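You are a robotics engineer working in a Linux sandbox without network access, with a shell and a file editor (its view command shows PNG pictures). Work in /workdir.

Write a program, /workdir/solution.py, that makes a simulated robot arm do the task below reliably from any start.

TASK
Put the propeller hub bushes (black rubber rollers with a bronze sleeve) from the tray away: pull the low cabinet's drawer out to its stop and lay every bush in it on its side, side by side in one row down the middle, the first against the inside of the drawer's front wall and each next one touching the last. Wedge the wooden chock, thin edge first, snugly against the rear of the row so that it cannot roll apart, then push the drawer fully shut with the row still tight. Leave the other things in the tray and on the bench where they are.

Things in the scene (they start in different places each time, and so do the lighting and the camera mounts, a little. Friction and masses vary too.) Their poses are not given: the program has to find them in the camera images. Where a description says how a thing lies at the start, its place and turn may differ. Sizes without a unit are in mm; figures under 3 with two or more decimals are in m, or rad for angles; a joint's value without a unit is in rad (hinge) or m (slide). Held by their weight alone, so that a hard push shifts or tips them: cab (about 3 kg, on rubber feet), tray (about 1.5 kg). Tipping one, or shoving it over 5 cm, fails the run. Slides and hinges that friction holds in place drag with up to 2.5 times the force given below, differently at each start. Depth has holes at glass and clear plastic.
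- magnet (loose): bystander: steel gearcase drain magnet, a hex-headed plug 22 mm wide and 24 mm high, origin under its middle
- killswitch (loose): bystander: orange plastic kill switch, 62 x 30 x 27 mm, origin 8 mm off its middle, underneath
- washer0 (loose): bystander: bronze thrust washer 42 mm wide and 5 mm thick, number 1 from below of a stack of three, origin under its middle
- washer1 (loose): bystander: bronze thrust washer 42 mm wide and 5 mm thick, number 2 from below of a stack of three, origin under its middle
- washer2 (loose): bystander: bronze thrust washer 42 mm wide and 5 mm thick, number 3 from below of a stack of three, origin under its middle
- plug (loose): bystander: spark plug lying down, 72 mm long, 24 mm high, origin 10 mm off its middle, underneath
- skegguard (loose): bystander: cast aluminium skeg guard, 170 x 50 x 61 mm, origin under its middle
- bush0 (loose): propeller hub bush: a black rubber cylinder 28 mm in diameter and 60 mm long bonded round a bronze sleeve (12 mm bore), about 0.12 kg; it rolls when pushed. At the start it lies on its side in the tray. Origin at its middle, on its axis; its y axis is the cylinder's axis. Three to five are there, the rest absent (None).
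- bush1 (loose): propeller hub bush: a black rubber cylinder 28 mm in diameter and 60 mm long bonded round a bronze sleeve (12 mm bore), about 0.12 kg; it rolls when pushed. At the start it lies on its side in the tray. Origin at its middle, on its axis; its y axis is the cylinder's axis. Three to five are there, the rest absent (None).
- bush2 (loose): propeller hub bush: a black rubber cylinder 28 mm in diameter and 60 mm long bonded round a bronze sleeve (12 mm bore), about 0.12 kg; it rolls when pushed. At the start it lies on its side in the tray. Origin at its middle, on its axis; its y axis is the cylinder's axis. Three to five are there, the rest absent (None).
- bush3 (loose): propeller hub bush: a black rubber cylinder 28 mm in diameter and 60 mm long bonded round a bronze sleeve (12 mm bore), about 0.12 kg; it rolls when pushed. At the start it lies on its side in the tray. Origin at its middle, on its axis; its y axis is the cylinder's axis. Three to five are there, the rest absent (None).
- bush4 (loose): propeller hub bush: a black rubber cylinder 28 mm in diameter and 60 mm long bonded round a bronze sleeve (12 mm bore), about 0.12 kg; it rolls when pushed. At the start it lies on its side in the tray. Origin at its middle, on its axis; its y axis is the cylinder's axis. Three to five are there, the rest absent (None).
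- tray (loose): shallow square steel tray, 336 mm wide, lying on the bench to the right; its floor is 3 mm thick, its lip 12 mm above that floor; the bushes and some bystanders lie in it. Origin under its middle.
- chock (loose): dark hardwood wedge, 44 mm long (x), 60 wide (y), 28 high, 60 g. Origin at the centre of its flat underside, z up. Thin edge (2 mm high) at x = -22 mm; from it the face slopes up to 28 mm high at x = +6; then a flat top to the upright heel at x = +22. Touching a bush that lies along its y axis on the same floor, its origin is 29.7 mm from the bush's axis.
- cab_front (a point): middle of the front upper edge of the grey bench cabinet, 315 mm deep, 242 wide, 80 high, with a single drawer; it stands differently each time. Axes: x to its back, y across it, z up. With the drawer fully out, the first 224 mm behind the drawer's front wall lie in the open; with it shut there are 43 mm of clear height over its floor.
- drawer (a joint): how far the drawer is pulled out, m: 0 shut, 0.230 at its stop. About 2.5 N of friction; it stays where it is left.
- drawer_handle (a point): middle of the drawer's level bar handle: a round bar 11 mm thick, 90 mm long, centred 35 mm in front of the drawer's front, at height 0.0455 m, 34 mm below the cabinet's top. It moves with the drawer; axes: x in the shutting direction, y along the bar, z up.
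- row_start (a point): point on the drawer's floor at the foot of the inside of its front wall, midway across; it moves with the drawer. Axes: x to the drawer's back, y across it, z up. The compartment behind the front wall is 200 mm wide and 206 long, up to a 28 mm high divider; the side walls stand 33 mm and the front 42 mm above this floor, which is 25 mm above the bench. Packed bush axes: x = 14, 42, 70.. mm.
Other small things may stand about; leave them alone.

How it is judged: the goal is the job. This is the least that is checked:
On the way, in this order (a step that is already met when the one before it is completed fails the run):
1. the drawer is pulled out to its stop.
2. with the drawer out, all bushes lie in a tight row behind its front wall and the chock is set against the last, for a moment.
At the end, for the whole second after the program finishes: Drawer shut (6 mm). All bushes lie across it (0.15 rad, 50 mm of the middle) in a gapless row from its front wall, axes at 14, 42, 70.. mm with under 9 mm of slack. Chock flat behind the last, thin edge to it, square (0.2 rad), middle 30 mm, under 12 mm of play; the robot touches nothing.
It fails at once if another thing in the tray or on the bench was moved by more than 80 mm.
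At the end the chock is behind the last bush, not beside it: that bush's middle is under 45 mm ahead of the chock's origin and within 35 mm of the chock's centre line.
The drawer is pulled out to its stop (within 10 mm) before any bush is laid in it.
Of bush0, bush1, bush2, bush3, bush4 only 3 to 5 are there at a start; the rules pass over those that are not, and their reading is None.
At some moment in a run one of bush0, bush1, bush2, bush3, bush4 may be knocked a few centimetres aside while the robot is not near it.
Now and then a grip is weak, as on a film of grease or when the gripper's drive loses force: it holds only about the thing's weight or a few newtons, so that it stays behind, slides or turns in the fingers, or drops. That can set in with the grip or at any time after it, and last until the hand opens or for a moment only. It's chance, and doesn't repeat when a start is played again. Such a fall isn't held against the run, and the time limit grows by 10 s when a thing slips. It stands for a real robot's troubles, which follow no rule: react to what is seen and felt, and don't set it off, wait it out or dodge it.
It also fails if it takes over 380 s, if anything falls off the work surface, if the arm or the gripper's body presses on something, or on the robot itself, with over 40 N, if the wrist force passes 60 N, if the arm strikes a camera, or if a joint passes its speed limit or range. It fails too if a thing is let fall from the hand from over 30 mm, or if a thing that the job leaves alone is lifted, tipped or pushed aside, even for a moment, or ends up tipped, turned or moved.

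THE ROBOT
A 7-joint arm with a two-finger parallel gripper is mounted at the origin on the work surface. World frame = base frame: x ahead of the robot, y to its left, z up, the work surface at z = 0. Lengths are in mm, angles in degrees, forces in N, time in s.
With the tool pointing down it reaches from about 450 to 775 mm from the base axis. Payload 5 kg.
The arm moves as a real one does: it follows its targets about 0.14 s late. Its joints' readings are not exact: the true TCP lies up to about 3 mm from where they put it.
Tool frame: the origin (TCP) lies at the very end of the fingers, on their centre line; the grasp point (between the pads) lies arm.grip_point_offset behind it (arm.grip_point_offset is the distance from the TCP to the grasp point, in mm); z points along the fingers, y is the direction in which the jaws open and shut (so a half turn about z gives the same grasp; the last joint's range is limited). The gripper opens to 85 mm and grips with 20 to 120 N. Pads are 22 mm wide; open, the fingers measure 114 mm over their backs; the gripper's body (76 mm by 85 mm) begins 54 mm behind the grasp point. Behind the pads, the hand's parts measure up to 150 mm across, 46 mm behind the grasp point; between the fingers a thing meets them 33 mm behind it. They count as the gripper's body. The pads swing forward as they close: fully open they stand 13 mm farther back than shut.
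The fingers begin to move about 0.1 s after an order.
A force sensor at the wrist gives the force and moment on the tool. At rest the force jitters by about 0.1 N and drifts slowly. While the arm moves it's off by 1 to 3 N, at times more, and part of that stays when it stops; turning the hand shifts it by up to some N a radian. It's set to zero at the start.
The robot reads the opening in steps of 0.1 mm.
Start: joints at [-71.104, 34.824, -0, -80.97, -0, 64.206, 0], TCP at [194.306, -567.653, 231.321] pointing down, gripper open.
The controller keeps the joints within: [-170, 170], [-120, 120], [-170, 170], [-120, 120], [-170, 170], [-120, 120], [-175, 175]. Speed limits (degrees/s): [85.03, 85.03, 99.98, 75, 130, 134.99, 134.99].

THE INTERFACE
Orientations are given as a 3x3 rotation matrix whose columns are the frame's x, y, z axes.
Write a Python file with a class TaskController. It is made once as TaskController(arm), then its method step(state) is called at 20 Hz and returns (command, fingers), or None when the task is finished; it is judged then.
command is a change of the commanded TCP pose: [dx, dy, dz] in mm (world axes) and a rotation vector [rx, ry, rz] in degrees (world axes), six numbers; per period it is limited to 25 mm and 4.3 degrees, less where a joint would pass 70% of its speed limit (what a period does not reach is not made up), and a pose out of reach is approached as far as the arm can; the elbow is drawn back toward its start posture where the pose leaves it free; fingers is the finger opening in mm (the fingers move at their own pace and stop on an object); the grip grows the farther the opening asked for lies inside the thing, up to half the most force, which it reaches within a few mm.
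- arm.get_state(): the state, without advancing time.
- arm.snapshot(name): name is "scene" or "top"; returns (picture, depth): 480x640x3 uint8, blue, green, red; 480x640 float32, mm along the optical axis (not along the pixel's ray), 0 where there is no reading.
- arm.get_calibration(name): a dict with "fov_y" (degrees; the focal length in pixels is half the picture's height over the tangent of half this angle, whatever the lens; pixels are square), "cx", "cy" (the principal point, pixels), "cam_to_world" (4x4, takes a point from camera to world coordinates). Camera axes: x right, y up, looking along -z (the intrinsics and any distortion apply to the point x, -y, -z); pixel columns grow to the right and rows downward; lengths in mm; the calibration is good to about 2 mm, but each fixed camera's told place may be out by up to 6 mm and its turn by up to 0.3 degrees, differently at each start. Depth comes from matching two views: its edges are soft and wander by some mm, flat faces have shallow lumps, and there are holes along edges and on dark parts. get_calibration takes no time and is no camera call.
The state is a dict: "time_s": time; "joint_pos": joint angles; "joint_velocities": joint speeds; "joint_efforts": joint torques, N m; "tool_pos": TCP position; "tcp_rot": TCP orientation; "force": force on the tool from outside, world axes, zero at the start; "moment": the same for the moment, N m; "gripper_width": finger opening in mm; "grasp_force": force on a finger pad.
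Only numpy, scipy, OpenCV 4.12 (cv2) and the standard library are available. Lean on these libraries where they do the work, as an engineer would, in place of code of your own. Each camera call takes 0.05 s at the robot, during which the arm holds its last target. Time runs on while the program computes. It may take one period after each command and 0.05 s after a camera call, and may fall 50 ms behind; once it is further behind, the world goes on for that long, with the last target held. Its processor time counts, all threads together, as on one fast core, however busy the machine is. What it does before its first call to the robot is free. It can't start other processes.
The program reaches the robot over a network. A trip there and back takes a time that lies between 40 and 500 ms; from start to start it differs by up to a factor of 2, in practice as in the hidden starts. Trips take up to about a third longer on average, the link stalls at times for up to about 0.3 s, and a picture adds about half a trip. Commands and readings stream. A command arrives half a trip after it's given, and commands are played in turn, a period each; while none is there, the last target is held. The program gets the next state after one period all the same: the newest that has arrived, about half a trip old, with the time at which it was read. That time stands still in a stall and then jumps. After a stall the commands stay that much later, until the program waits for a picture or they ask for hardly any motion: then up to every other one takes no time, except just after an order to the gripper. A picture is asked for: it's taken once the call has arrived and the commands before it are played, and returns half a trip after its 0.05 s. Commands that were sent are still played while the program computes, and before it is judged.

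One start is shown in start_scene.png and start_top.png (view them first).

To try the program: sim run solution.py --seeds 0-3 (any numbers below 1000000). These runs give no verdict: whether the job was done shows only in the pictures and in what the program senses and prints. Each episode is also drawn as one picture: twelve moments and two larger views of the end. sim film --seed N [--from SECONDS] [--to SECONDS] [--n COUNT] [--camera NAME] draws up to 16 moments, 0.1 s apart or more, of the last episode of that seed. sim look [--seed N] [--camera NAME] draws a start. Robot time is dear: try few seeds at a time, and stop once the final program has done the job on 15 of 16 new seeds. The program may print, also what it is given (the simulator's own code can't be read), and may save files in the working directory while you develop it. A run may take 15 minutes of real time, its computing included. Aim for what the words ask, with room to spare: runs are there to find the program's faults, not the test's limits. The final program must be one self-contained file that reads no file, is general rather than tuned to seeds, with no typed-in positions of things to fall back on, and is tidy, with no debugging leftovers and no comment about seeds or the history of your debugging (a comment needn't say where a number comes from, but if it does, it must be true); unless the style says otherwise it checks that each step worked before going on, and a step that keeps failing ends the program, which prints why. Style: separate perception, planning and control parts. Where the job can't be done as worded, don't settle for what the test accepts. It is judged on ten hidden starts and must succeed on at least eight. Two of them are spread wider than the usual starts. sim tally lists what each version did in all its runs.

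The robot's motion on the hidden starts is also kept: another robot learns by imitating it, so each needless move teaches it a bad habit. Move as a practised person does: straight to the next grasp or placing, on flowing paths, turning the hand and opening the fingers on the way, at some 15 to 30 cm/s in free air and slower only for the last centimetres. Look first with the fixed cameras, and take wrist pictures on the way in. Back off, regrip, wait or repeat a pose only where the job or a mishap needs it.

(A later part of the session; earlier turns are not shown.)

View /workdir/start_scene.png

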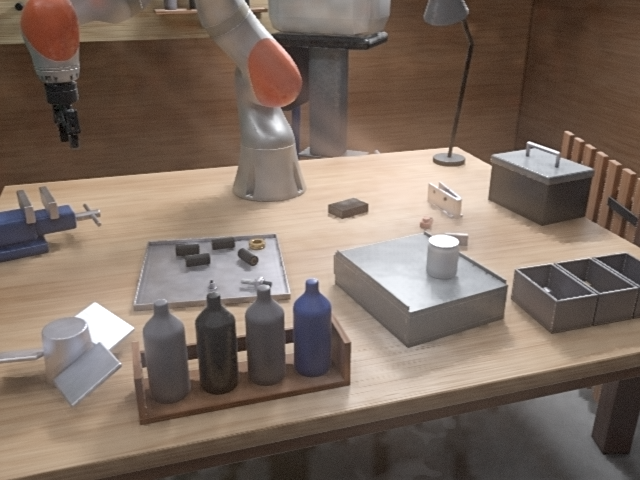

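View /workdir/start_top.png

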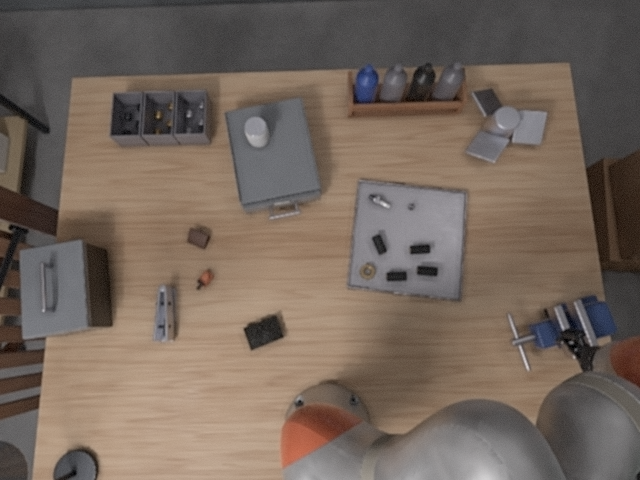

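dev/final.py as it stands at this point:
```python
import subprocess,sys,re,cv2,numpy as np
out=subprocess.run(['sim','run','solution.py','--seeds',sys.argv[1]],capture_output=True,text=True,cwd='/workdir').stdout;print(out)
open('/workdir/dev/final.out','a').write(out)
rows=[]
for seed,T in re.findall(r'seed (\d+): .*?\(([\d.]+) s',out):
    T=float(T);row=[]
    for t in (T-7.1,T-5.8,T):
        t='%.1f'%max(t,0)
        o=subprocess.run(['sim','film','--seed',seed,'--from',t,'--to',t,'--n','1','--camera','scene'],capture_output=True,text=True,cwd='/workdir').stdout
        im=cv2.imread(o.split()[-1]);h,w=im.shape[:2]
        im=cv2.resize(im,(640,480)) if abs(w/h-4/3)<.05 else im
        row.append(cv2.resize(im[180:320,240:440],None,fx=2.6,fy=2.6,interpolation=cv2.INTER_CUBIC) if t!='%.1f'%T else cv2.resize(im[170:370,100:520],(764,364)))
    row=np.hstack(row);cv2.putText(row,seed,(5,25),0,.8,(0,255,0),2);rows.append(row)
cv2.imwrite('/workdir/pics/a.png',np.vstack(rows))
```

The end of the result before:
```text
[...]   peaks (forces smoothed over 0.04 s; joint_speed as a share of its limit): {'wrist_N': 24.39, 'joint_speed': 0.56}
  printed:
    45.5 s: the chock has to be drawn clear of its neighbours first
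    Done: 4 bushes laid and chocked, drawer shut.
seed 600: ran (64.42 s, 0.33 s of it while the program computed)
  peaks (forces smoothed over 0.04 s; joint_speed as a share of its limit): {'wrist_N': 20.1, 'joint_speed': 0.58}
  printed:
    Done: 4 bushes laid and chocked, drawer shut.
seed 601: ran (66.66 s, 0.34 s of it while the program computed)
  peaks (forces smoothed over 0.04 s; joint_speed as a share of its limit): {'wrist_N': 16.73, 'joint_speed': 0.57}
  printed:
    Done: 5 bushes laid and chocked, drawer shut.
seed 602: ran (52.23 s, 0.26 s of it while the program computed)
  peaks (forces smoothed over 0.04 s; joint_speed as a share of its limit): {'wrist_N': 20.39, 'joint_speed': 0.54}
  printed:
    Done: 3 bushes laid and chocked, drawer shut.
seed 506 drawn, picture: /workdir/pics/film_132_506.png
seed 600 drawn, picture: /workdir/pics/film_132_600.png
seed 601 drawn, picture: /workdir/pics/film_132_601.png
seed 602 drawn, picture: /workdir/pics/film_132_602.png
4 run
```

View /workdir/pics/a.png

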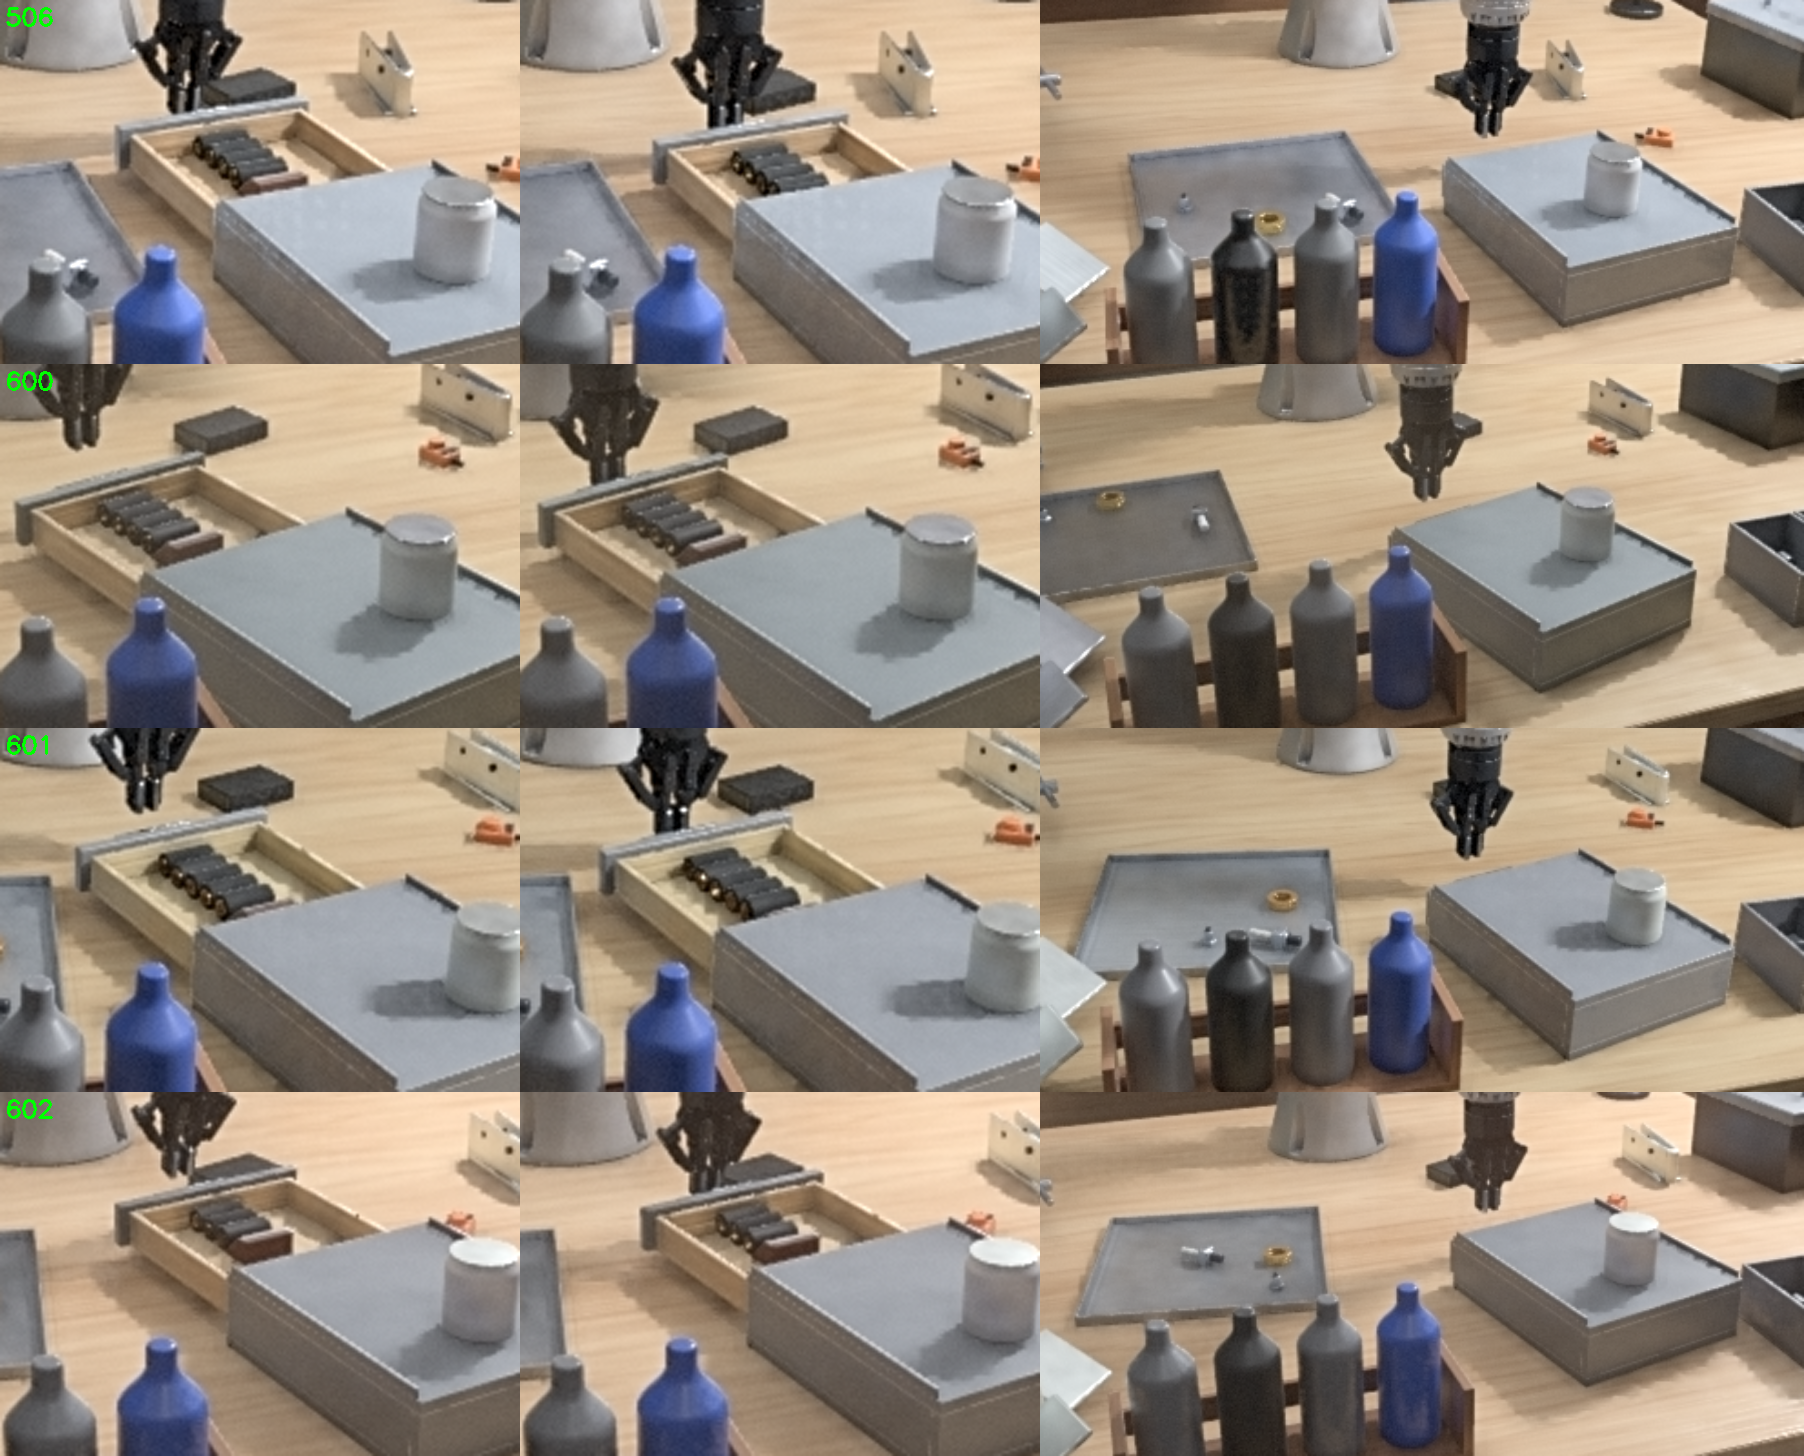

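```bash
cd /workdir; python3 dev/final.py 603-606
```

View /workdir/pics/a.png

```text
seed 603: ran (80.11 s, 0.36 s of it while the program computed)
  peaks (forces smoothed over 0.04 s; joint_speed as a share of its limit): {'wrist_N': 22.29, 'joint_speed': 0.58}
  printed:
    12.4 s: a bush slipped from the fingers
    Done: 5 bushes laid and chocked, drawer shut.
seed 604: ran (78.32 s, 0.34 s of it while the program computed)
  peaks (forces smoothed over 0.04 s; joint_speed as a share of its limit): {'wrist_N': 15.06, 'joint_speed': 0.57}
  printed:
    12.4 s: a bush slipped from the fingers
    33.1 s: a bush slipped from the fingers
    Done: 5 bushes laid and chocked, drawer shut.
seed 605: ran (61.7 s, 0.33 s of it while the program computed)
  peaks (forces smoothed over 0.04 s; joint_speed as a share of its limit): {'wrist_N': 24.26, 'joint_speed': 0.54}
  printed:
    Done: 4 bushes laid and chocked, drawer shut.
seed 606: ran (57.39 s, 0.32 s of it while the program computed)
  peaks (forces smoothed over 0.04 s; joint_speed as a share of its limit): {'wrist_N': 20.46, 'joint_speed': 0.52}
  printed:
    Done: 4 bushes laid and chocked, drawer shut.
seed 603 drawn, picture: /workdir/pics/film_136_603.png
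seed 604 drawn, picture: /workdir/pics/film_136_604.png
seed 605 drawn, picture: /workdir/pics/film_136_605.png
seed 606 drawn, picture: /workdir/pics/film_136_606.png
4 run
```

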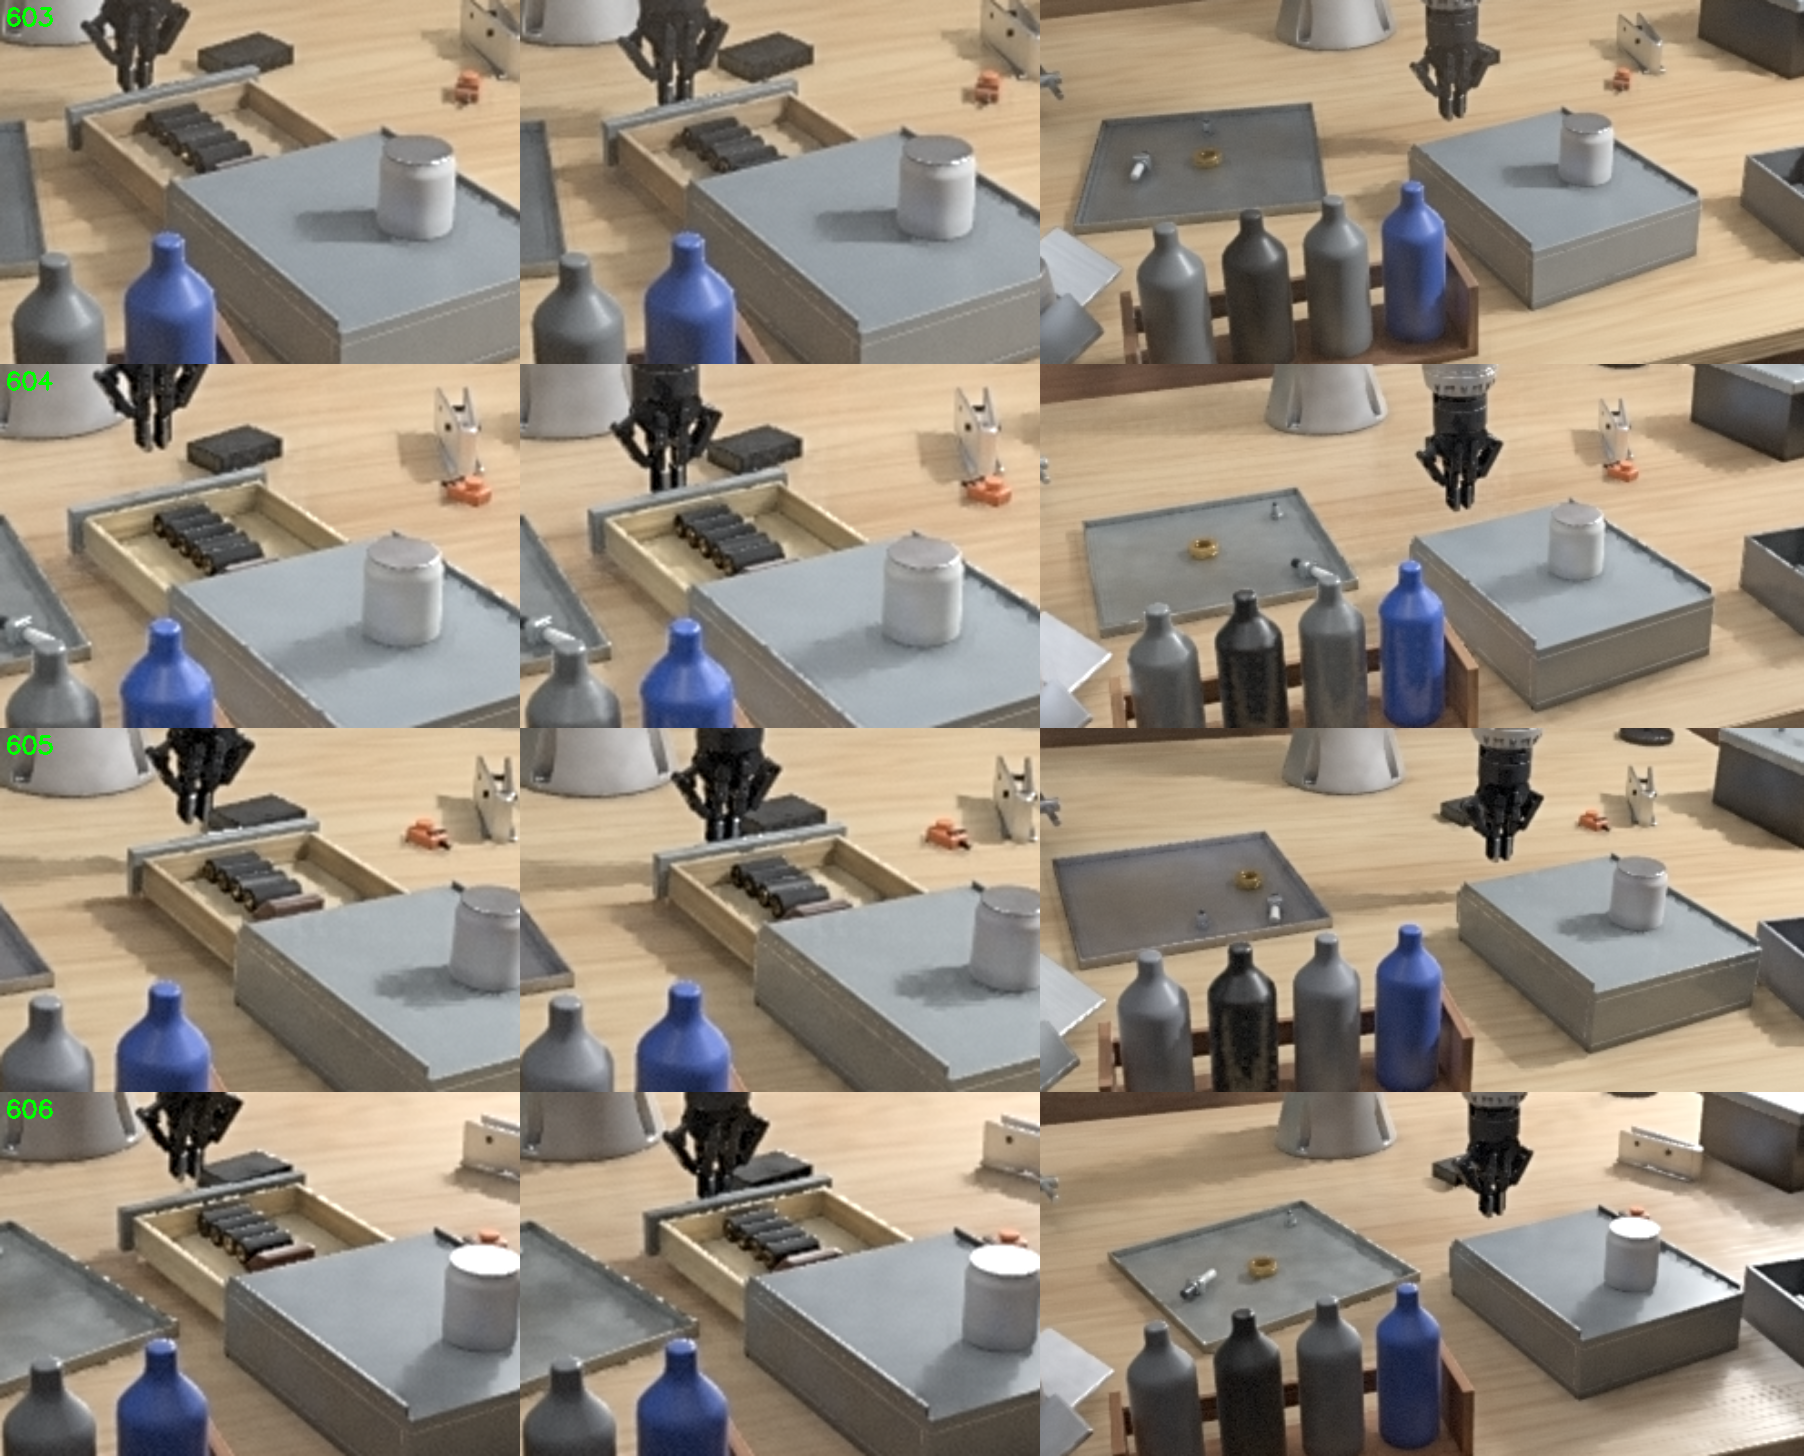

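```bash
cd /workdir; python3 dev/final.py 607-610
```

View /workdir/pics/a.png

```text
seed 607: ran (75.33 s, 0.34 s of it while the program computed)
  peaks (forces smoothed over 0.04 s; joint_speed as a share of its limit): {'wrist_N': 17.51, 'joint_speed': 0.57}
  printed:
    63.1 s: the chock has shifted in the fingers
    Done: 5 bushes laid and chocked, drawer shut.
seed 608: ran (62.34 s, 0.28 s of it while the program computed)
  peaks (forces smoothed over 0.04 s; joint_speed as a share of its limit): {'wrist_N': 15.86, 'joint_speed': 0.58}
  printed:
    50.6 s: the chock was not felt to seat
    Done: 4 bushes laid and chocked, drawer shut.
seed 609: ran (52.32 s, 0.33 s of it while the program computed)
  peaks (forces smoothed over 0.04 s; joint_speed as a share of its limit): {'wrist_N': 20.21, 'joint_speed': 0.58}
  printed:
    35.3 s: the row has been disturbed
    Done: 3 bushes laid and chocked, drawer shut.
seed 610: ran (66.72 s, 0.31 s of it while the program computed)
  peaks (forces smoothed over 0.04 s; joint_speed as a share of its limit): {'wrist_N': 19.86, 'joint_speed': 0.57}
  printed:
    Done: 5 bushes laid and chocked, drawer shut.
seed 607 drawn, picture: /workdir/pics/film_140_607.png
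seed 608 drawn, picture: /workdir/pics/film_140_608.png
seed 609 drawn, picture: /workdir/pics/film_140_609.png
seed 610 drawn, picture: /workdir/pics/film_140_610.png
4 run
```

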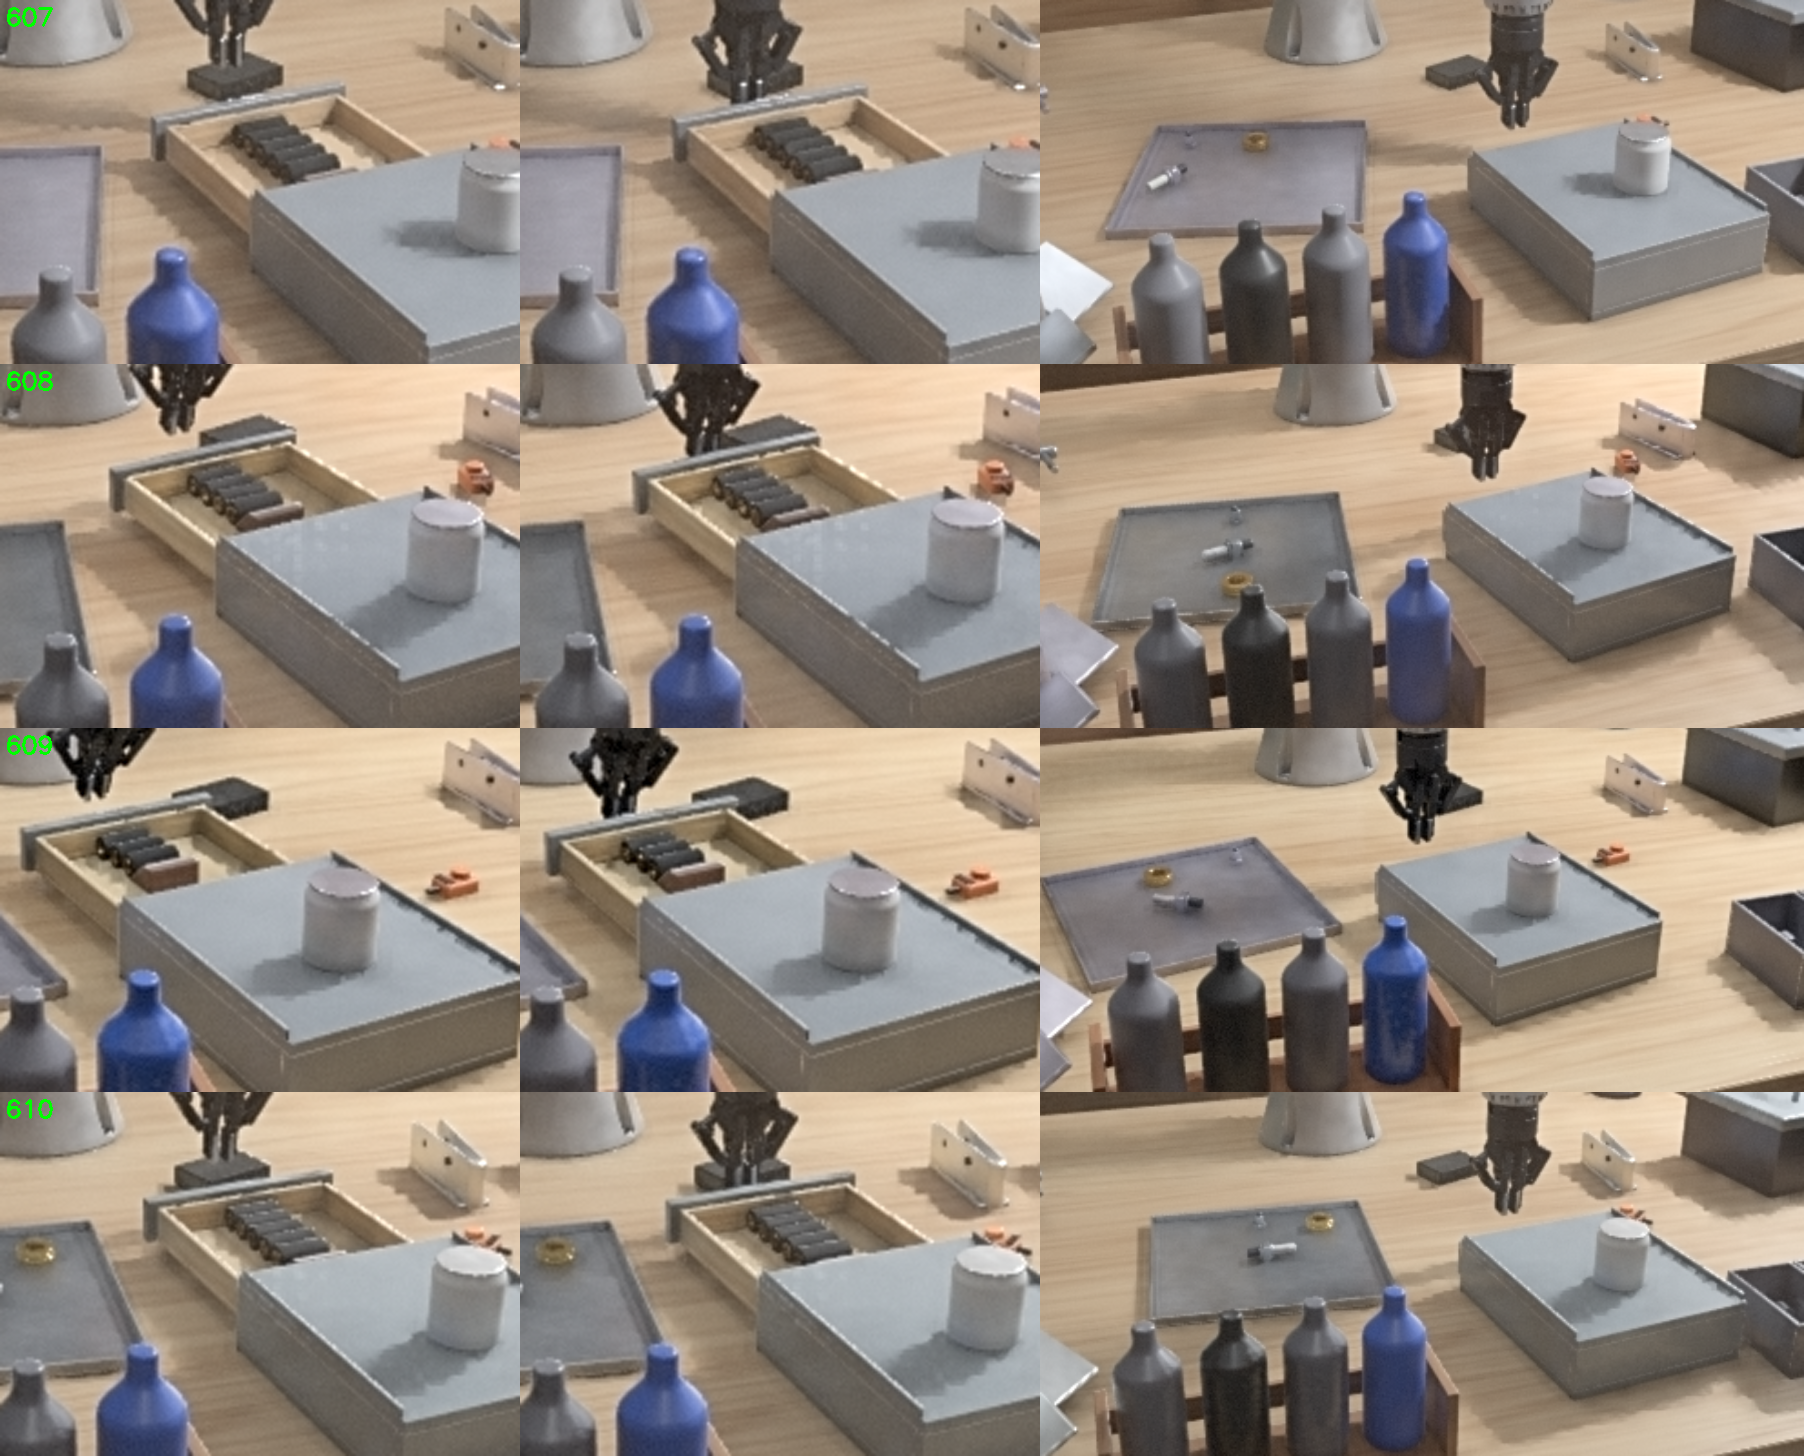

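```bash
cd /workdir; python3 dev/final.py 611-615; sim tally | tail -4; md5sum solution.py; python3 - <<'EOF'
import subprocess,cv2,numpy as np
ims=[]
for seed,t in ((609,33.5),(609,34.3),(609,35.0),(609,35.6),(609,36.5),(608,53.0)):
    o=subprocess.run(['sim','film','--seed',str(seed),'--from',str(t),'--to',str(t),'--n','1','--camera','top'],capture_output=True,text=True).stdout
    im=cv2.resize(cv2.resize(cv2.imread(o.split()[-1]),(640,480))[180:320,230:350],None,fx=3,fy=3,interpolation=cv2.INTER_CUBIC)
    cv2.putText(im,'%d %.1f'%(seed,t),(5,25),0,.8,(0,255,0),2);ims.append(im)
cv2.imwrite('pics/b.png',np.vstack([np.hstack(ims[:3]),np.hstack(ims[3:])]))
EOF
```

View /workdir/pics/a.png

View /workdir/pics/b.png

```text
seed 611: ran (107.99 s, 0.28 s of it while the program computed)
  peaks (forces smoothed over 0.04 s; joint_speed as a share of its limit): {'wrist_N': 19.75, 'joint_speed': 0.57}
  printed:
    42.5 s: the row has been disturbed
    50.9 s: a bush has to be set aside first
    Done: 5 bushes laid and chocked, drawer shut.
seed 612: ran (68.69 s, 0.36 s of it while the program computed)
  peaks (forces smoothed over 0.04 s; joint_speed as a share of its limit): {'wrist_N': 17.98, 'joint_speed': 0.57}
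  printed:
    33.3 s: a bush was not felt to touch firmly; the next picture of the row decides
    Done: 5 bushes laid and chocked, drawer shut.
seed 613: ran (57.58 s, 0.29 s of it while the program computed)
  peaks (forces smoothed over 0.04 s; joint_speed as a share of its limit): {'wrist_N': 18.78, 'joint_speed': 0.57}
  printed:
    23.6 s: a bush was not felt to touch firmly; the next picture of the row decides
    Done: 4 bushes laid and chocked, drawer shut.
seed 614: ran (48.83 s, 0.33 s of it while the program computed)
  peaks (forces smoothed over 0.04 s; joint_speed as a share of its limit): {'wrist_N': 19.68, 'joint_speed': 0.58}
  printed:
    Done: 3 bushes laid and chocked, drawer shut.
seed 615: ran (58.23 s, 0.28 s of it while the program computed)
  peaks (forces smoothed over 0.04 s; joint_speed as a share of its limit): {'wrist_N': 24.67, 'joint_speed': 0.57}
  printed:
    Done: 4 bushes laid and chocked, drawer shut.
seed 611 drawn, picture: /workdir/pics/film_145_611.png
seed 612 drawn, picture: /workdir/pics/film_145_612.png
seed 613 drawn, picture: /workdir/pics/film_145_613.png
seed 614 drawn, picture: /workdir/pics/film_145_614.png
seed 615 drawn, picture: /workdir/pics/film_145_615.png
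5 run

version 19, dev/run.py: 3 runs, on seeds 326,413-414; peak wrist force 35 N, highest fall 0 mm, largest shift of a thing to be left alone 0 mm
version 20, solution.py: 8 runs, on seeds 500-507; peak wrist force 41 N, highest fall 0 mm, largest shift of a thing to be left alone 0 mm
version 21, dev/run.py: 1 runs, on seeds 506; peak wrist force 36 N, highest fall 0 mm, largest shift of a thing to be left alone 0 mm
version 22, solution.py as it stands: 17 runs, on seeds 506,600-615; peak wrist force 25 N, highest fall 0 mm, largest shift of a thing to be left alone 1 mm
c0c9f686d2a701be261e189a004af730  solution.py
```

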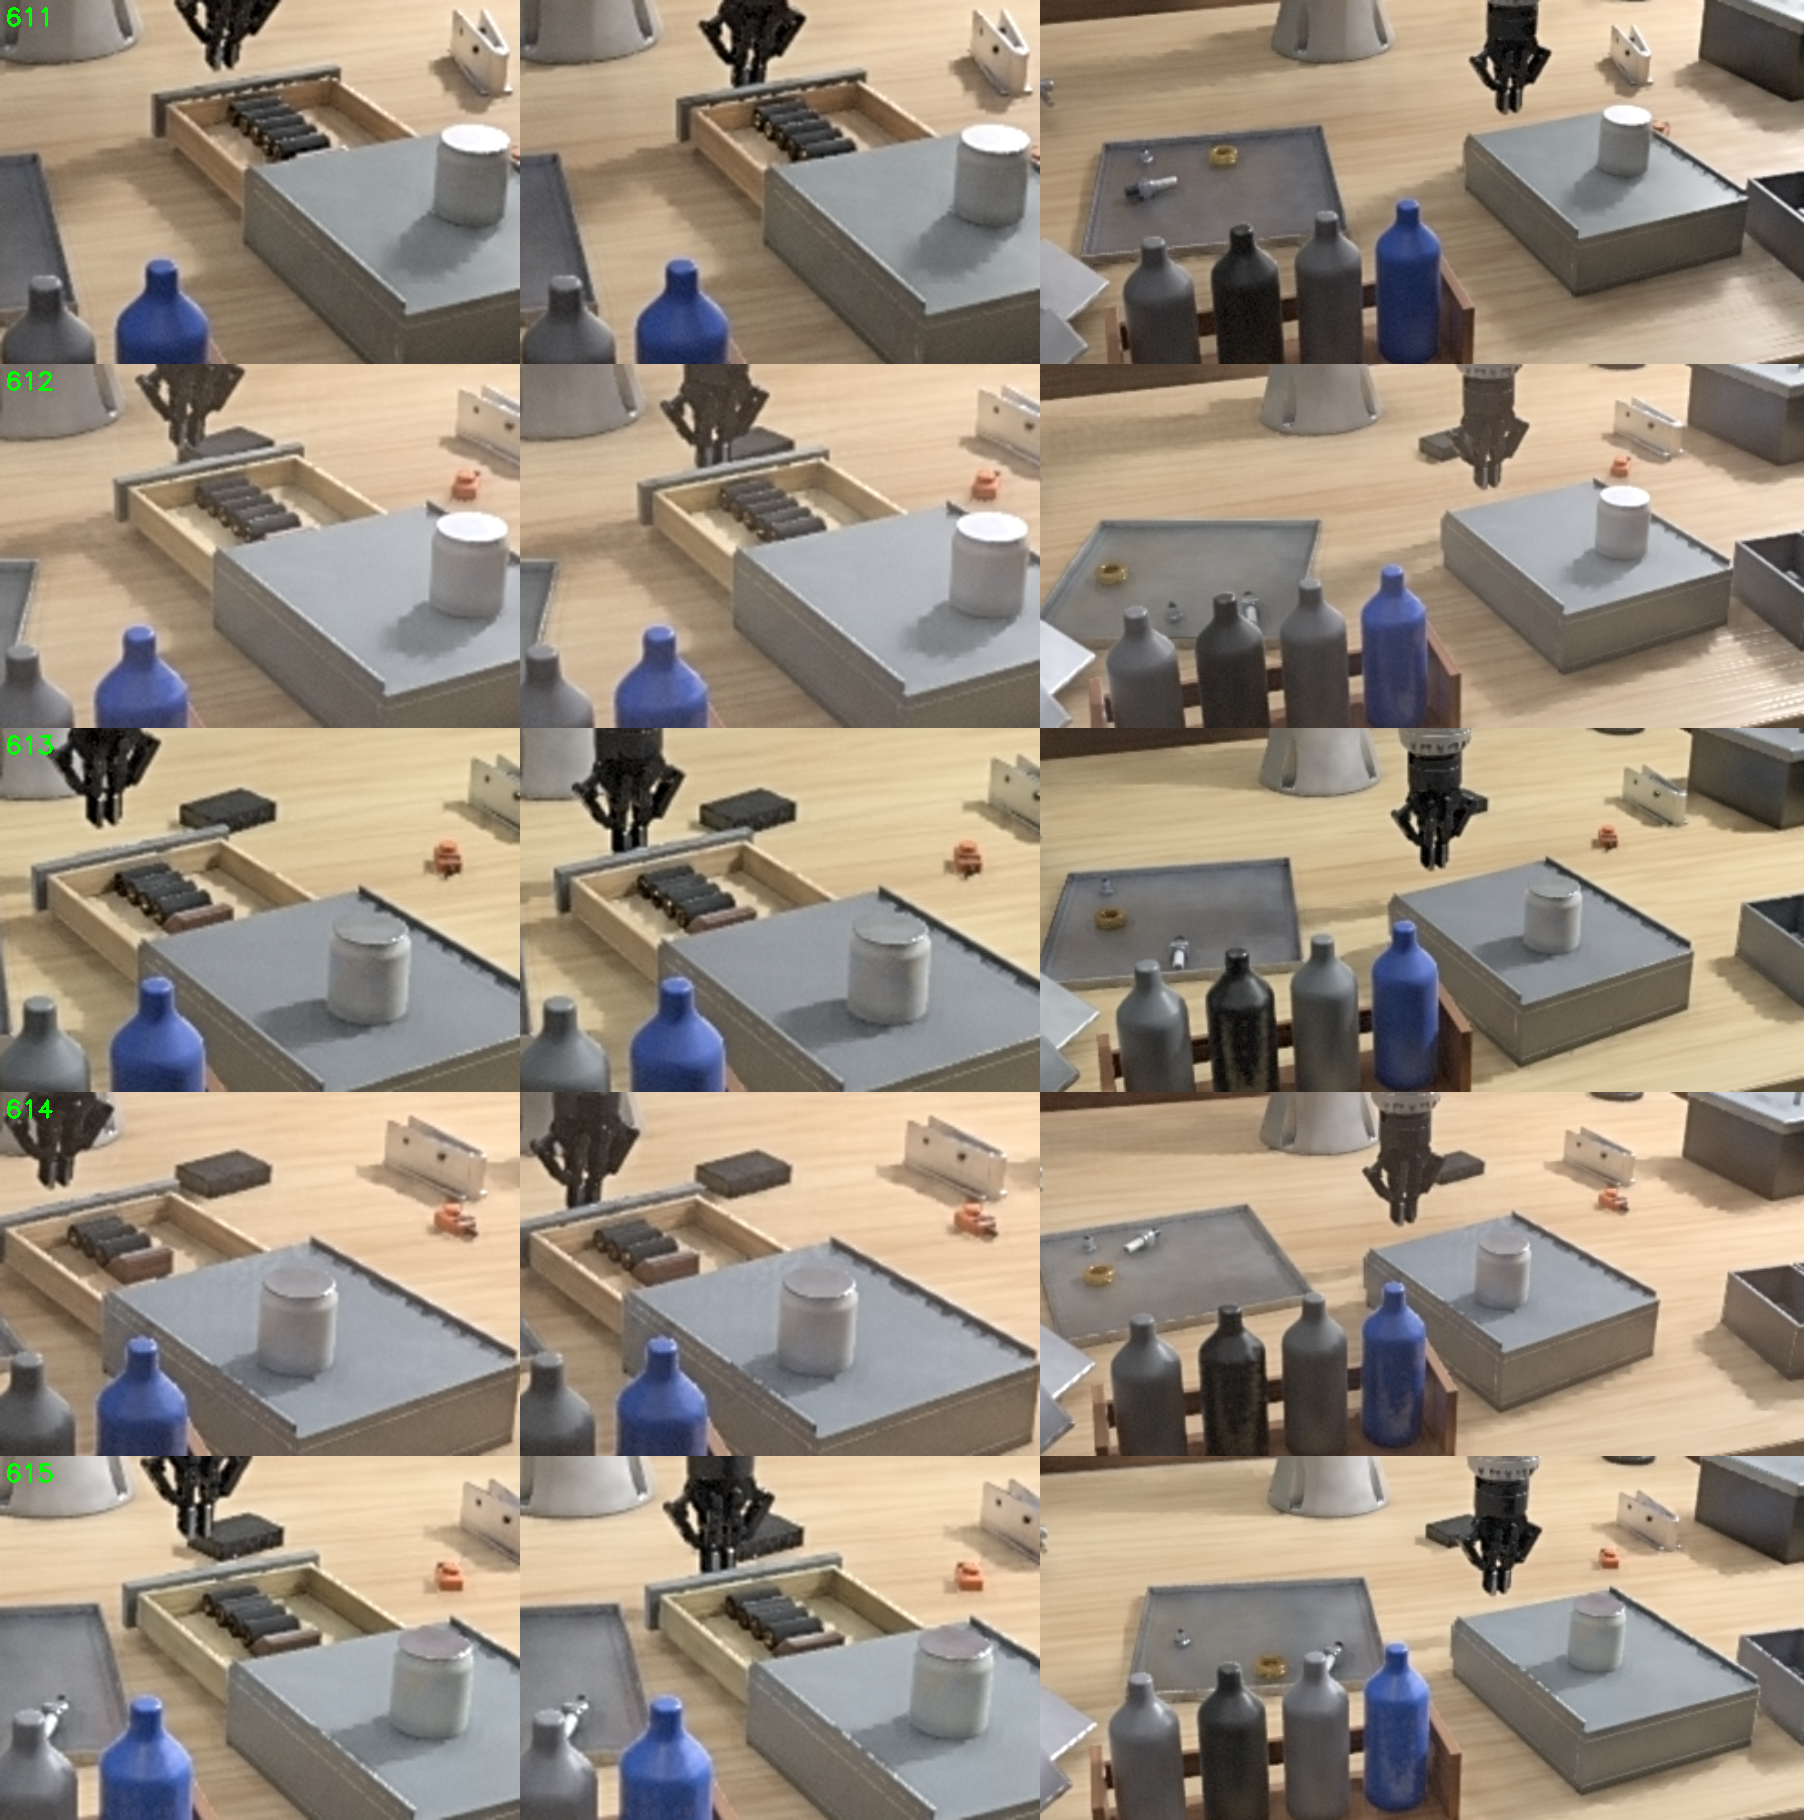

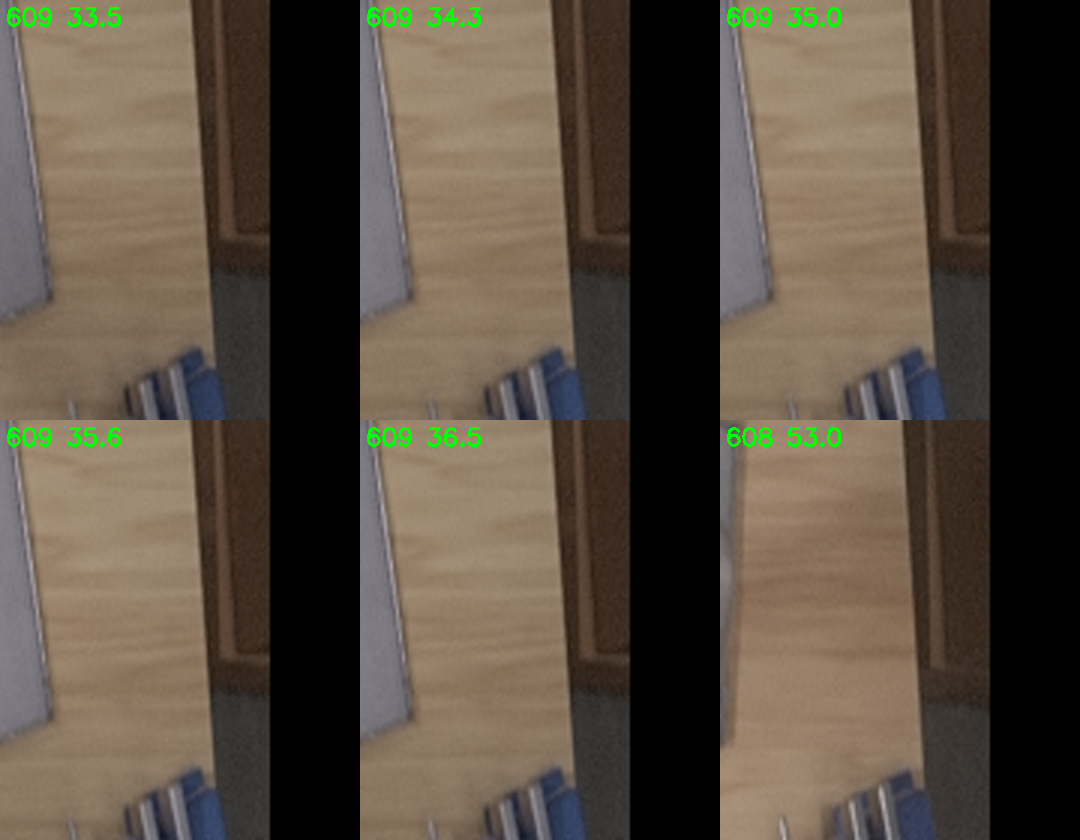

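```bash
cd /workdir; python3 - <<'EOF'
import subprocess,cv2,numpy as np
ims=[]
for seed,t in ((609,34.0),(609,34.6),(609,35.2),(609,35.8),(609,37.0),(608,53.0)):
    o=subprocess.run(['sim','film','--seed',str(seed),'--from',str(t),'--to',str(t),'--n','1','--camera','top'],capture_output=True,text=True).stdout
    im=cv2.resize(cv2.resize(cv2.imread(o.split()[-1])[:450,:600],(640,480))[180:330,220:360],None,fx=3,fy=3,interpolation=cv2.INTER_CUBIC)
    cv2.putText(im,'%d %.1f'%(seed,t),(5,25),0,.8,(0,255,0),2);ims.append(im)
cv2.imwrite('pics/b.png',np.vstack([np.hstack(ims[:3]),np.hstack(ims[3:])]))
EOF
```

View /workdir/pics/b.png

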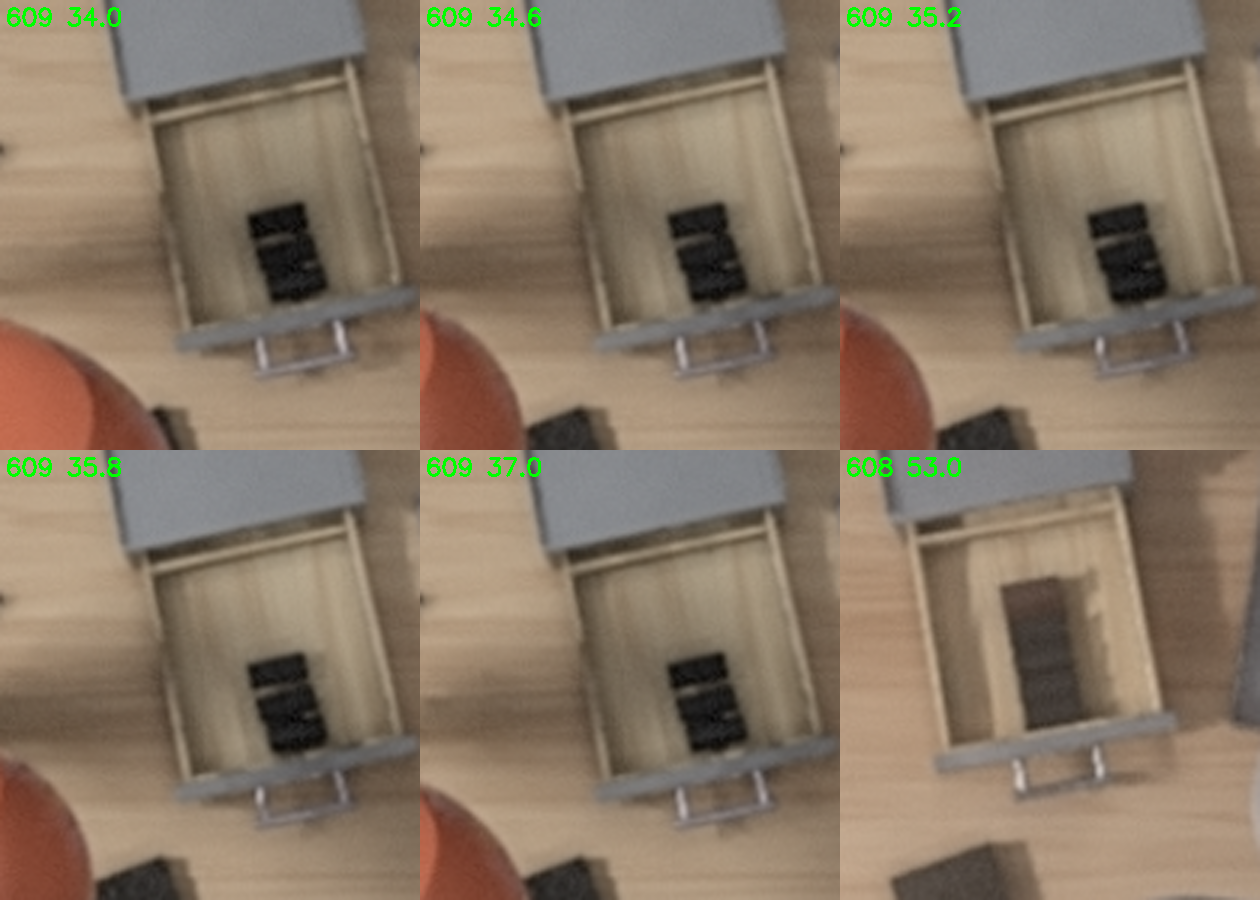

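```bash
cd /workdir; python3 - <<'EOF'
import subprocess,cv2,numpy as np
ims=[]
for t in (35.2,45.3):
    o=subprocess.run(['sim','film','--seed','609','--from',str(t),'--to',str(t),'--n','1','--camera','scene'],capture_output=True,text=True).stdout
    im=cv2.resize(cv2.resize(cv2.imread(o.split()[-1]),(640,480))[205:265,260:340],None,fx=9,fy=9,interpolation=cv2.INTER_CUBIC)
    cv2.putText(im,'%.1f'%t,(5,25),0,.8,(0,255,0),2);ims.append(im)
cv2.imwrite('pics/b.png',np.hstack(ims))
EOF
```

View /workdir/pics/b.png

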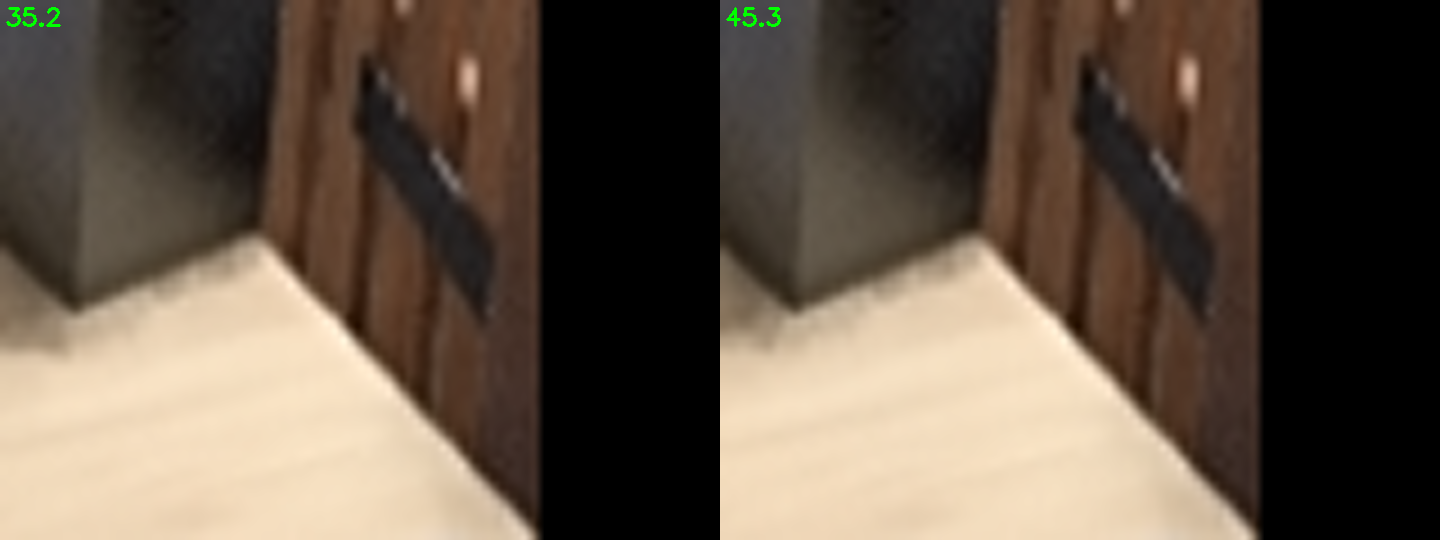

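```bash
cd /workdir; python3 - <<'EOF'
import subprocess,cv2,numpy as np
ims=[]
for t in (35.2,45.3):
    o=subprocess.run(['sim','film','--seed','609','--from',str(t),'--to',str(t),'--n','1','--camera','scene'],capture_output=True,text=True).stdout
    im=cv2.resize(cv2.imread(o.split()[-1])[205:265,255:335],None,fx=9,fy=9,interpolation=cv2.INTER_CUBIC)
    cv2.putText(im,'%.1f'%t,(5,25),0,.8,(0,255,0),2);ims.append(im)
cv2.imwrite('pics/b.png',np.hstack(ims))
EOF
```

View /workdir/pics/b.png

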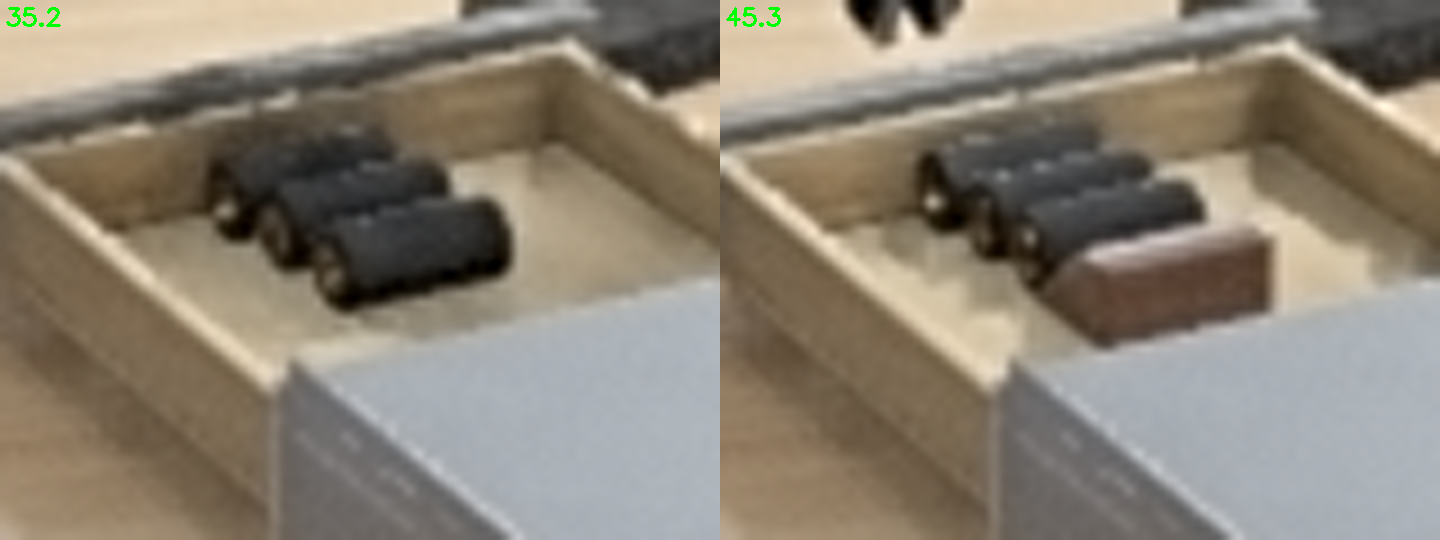

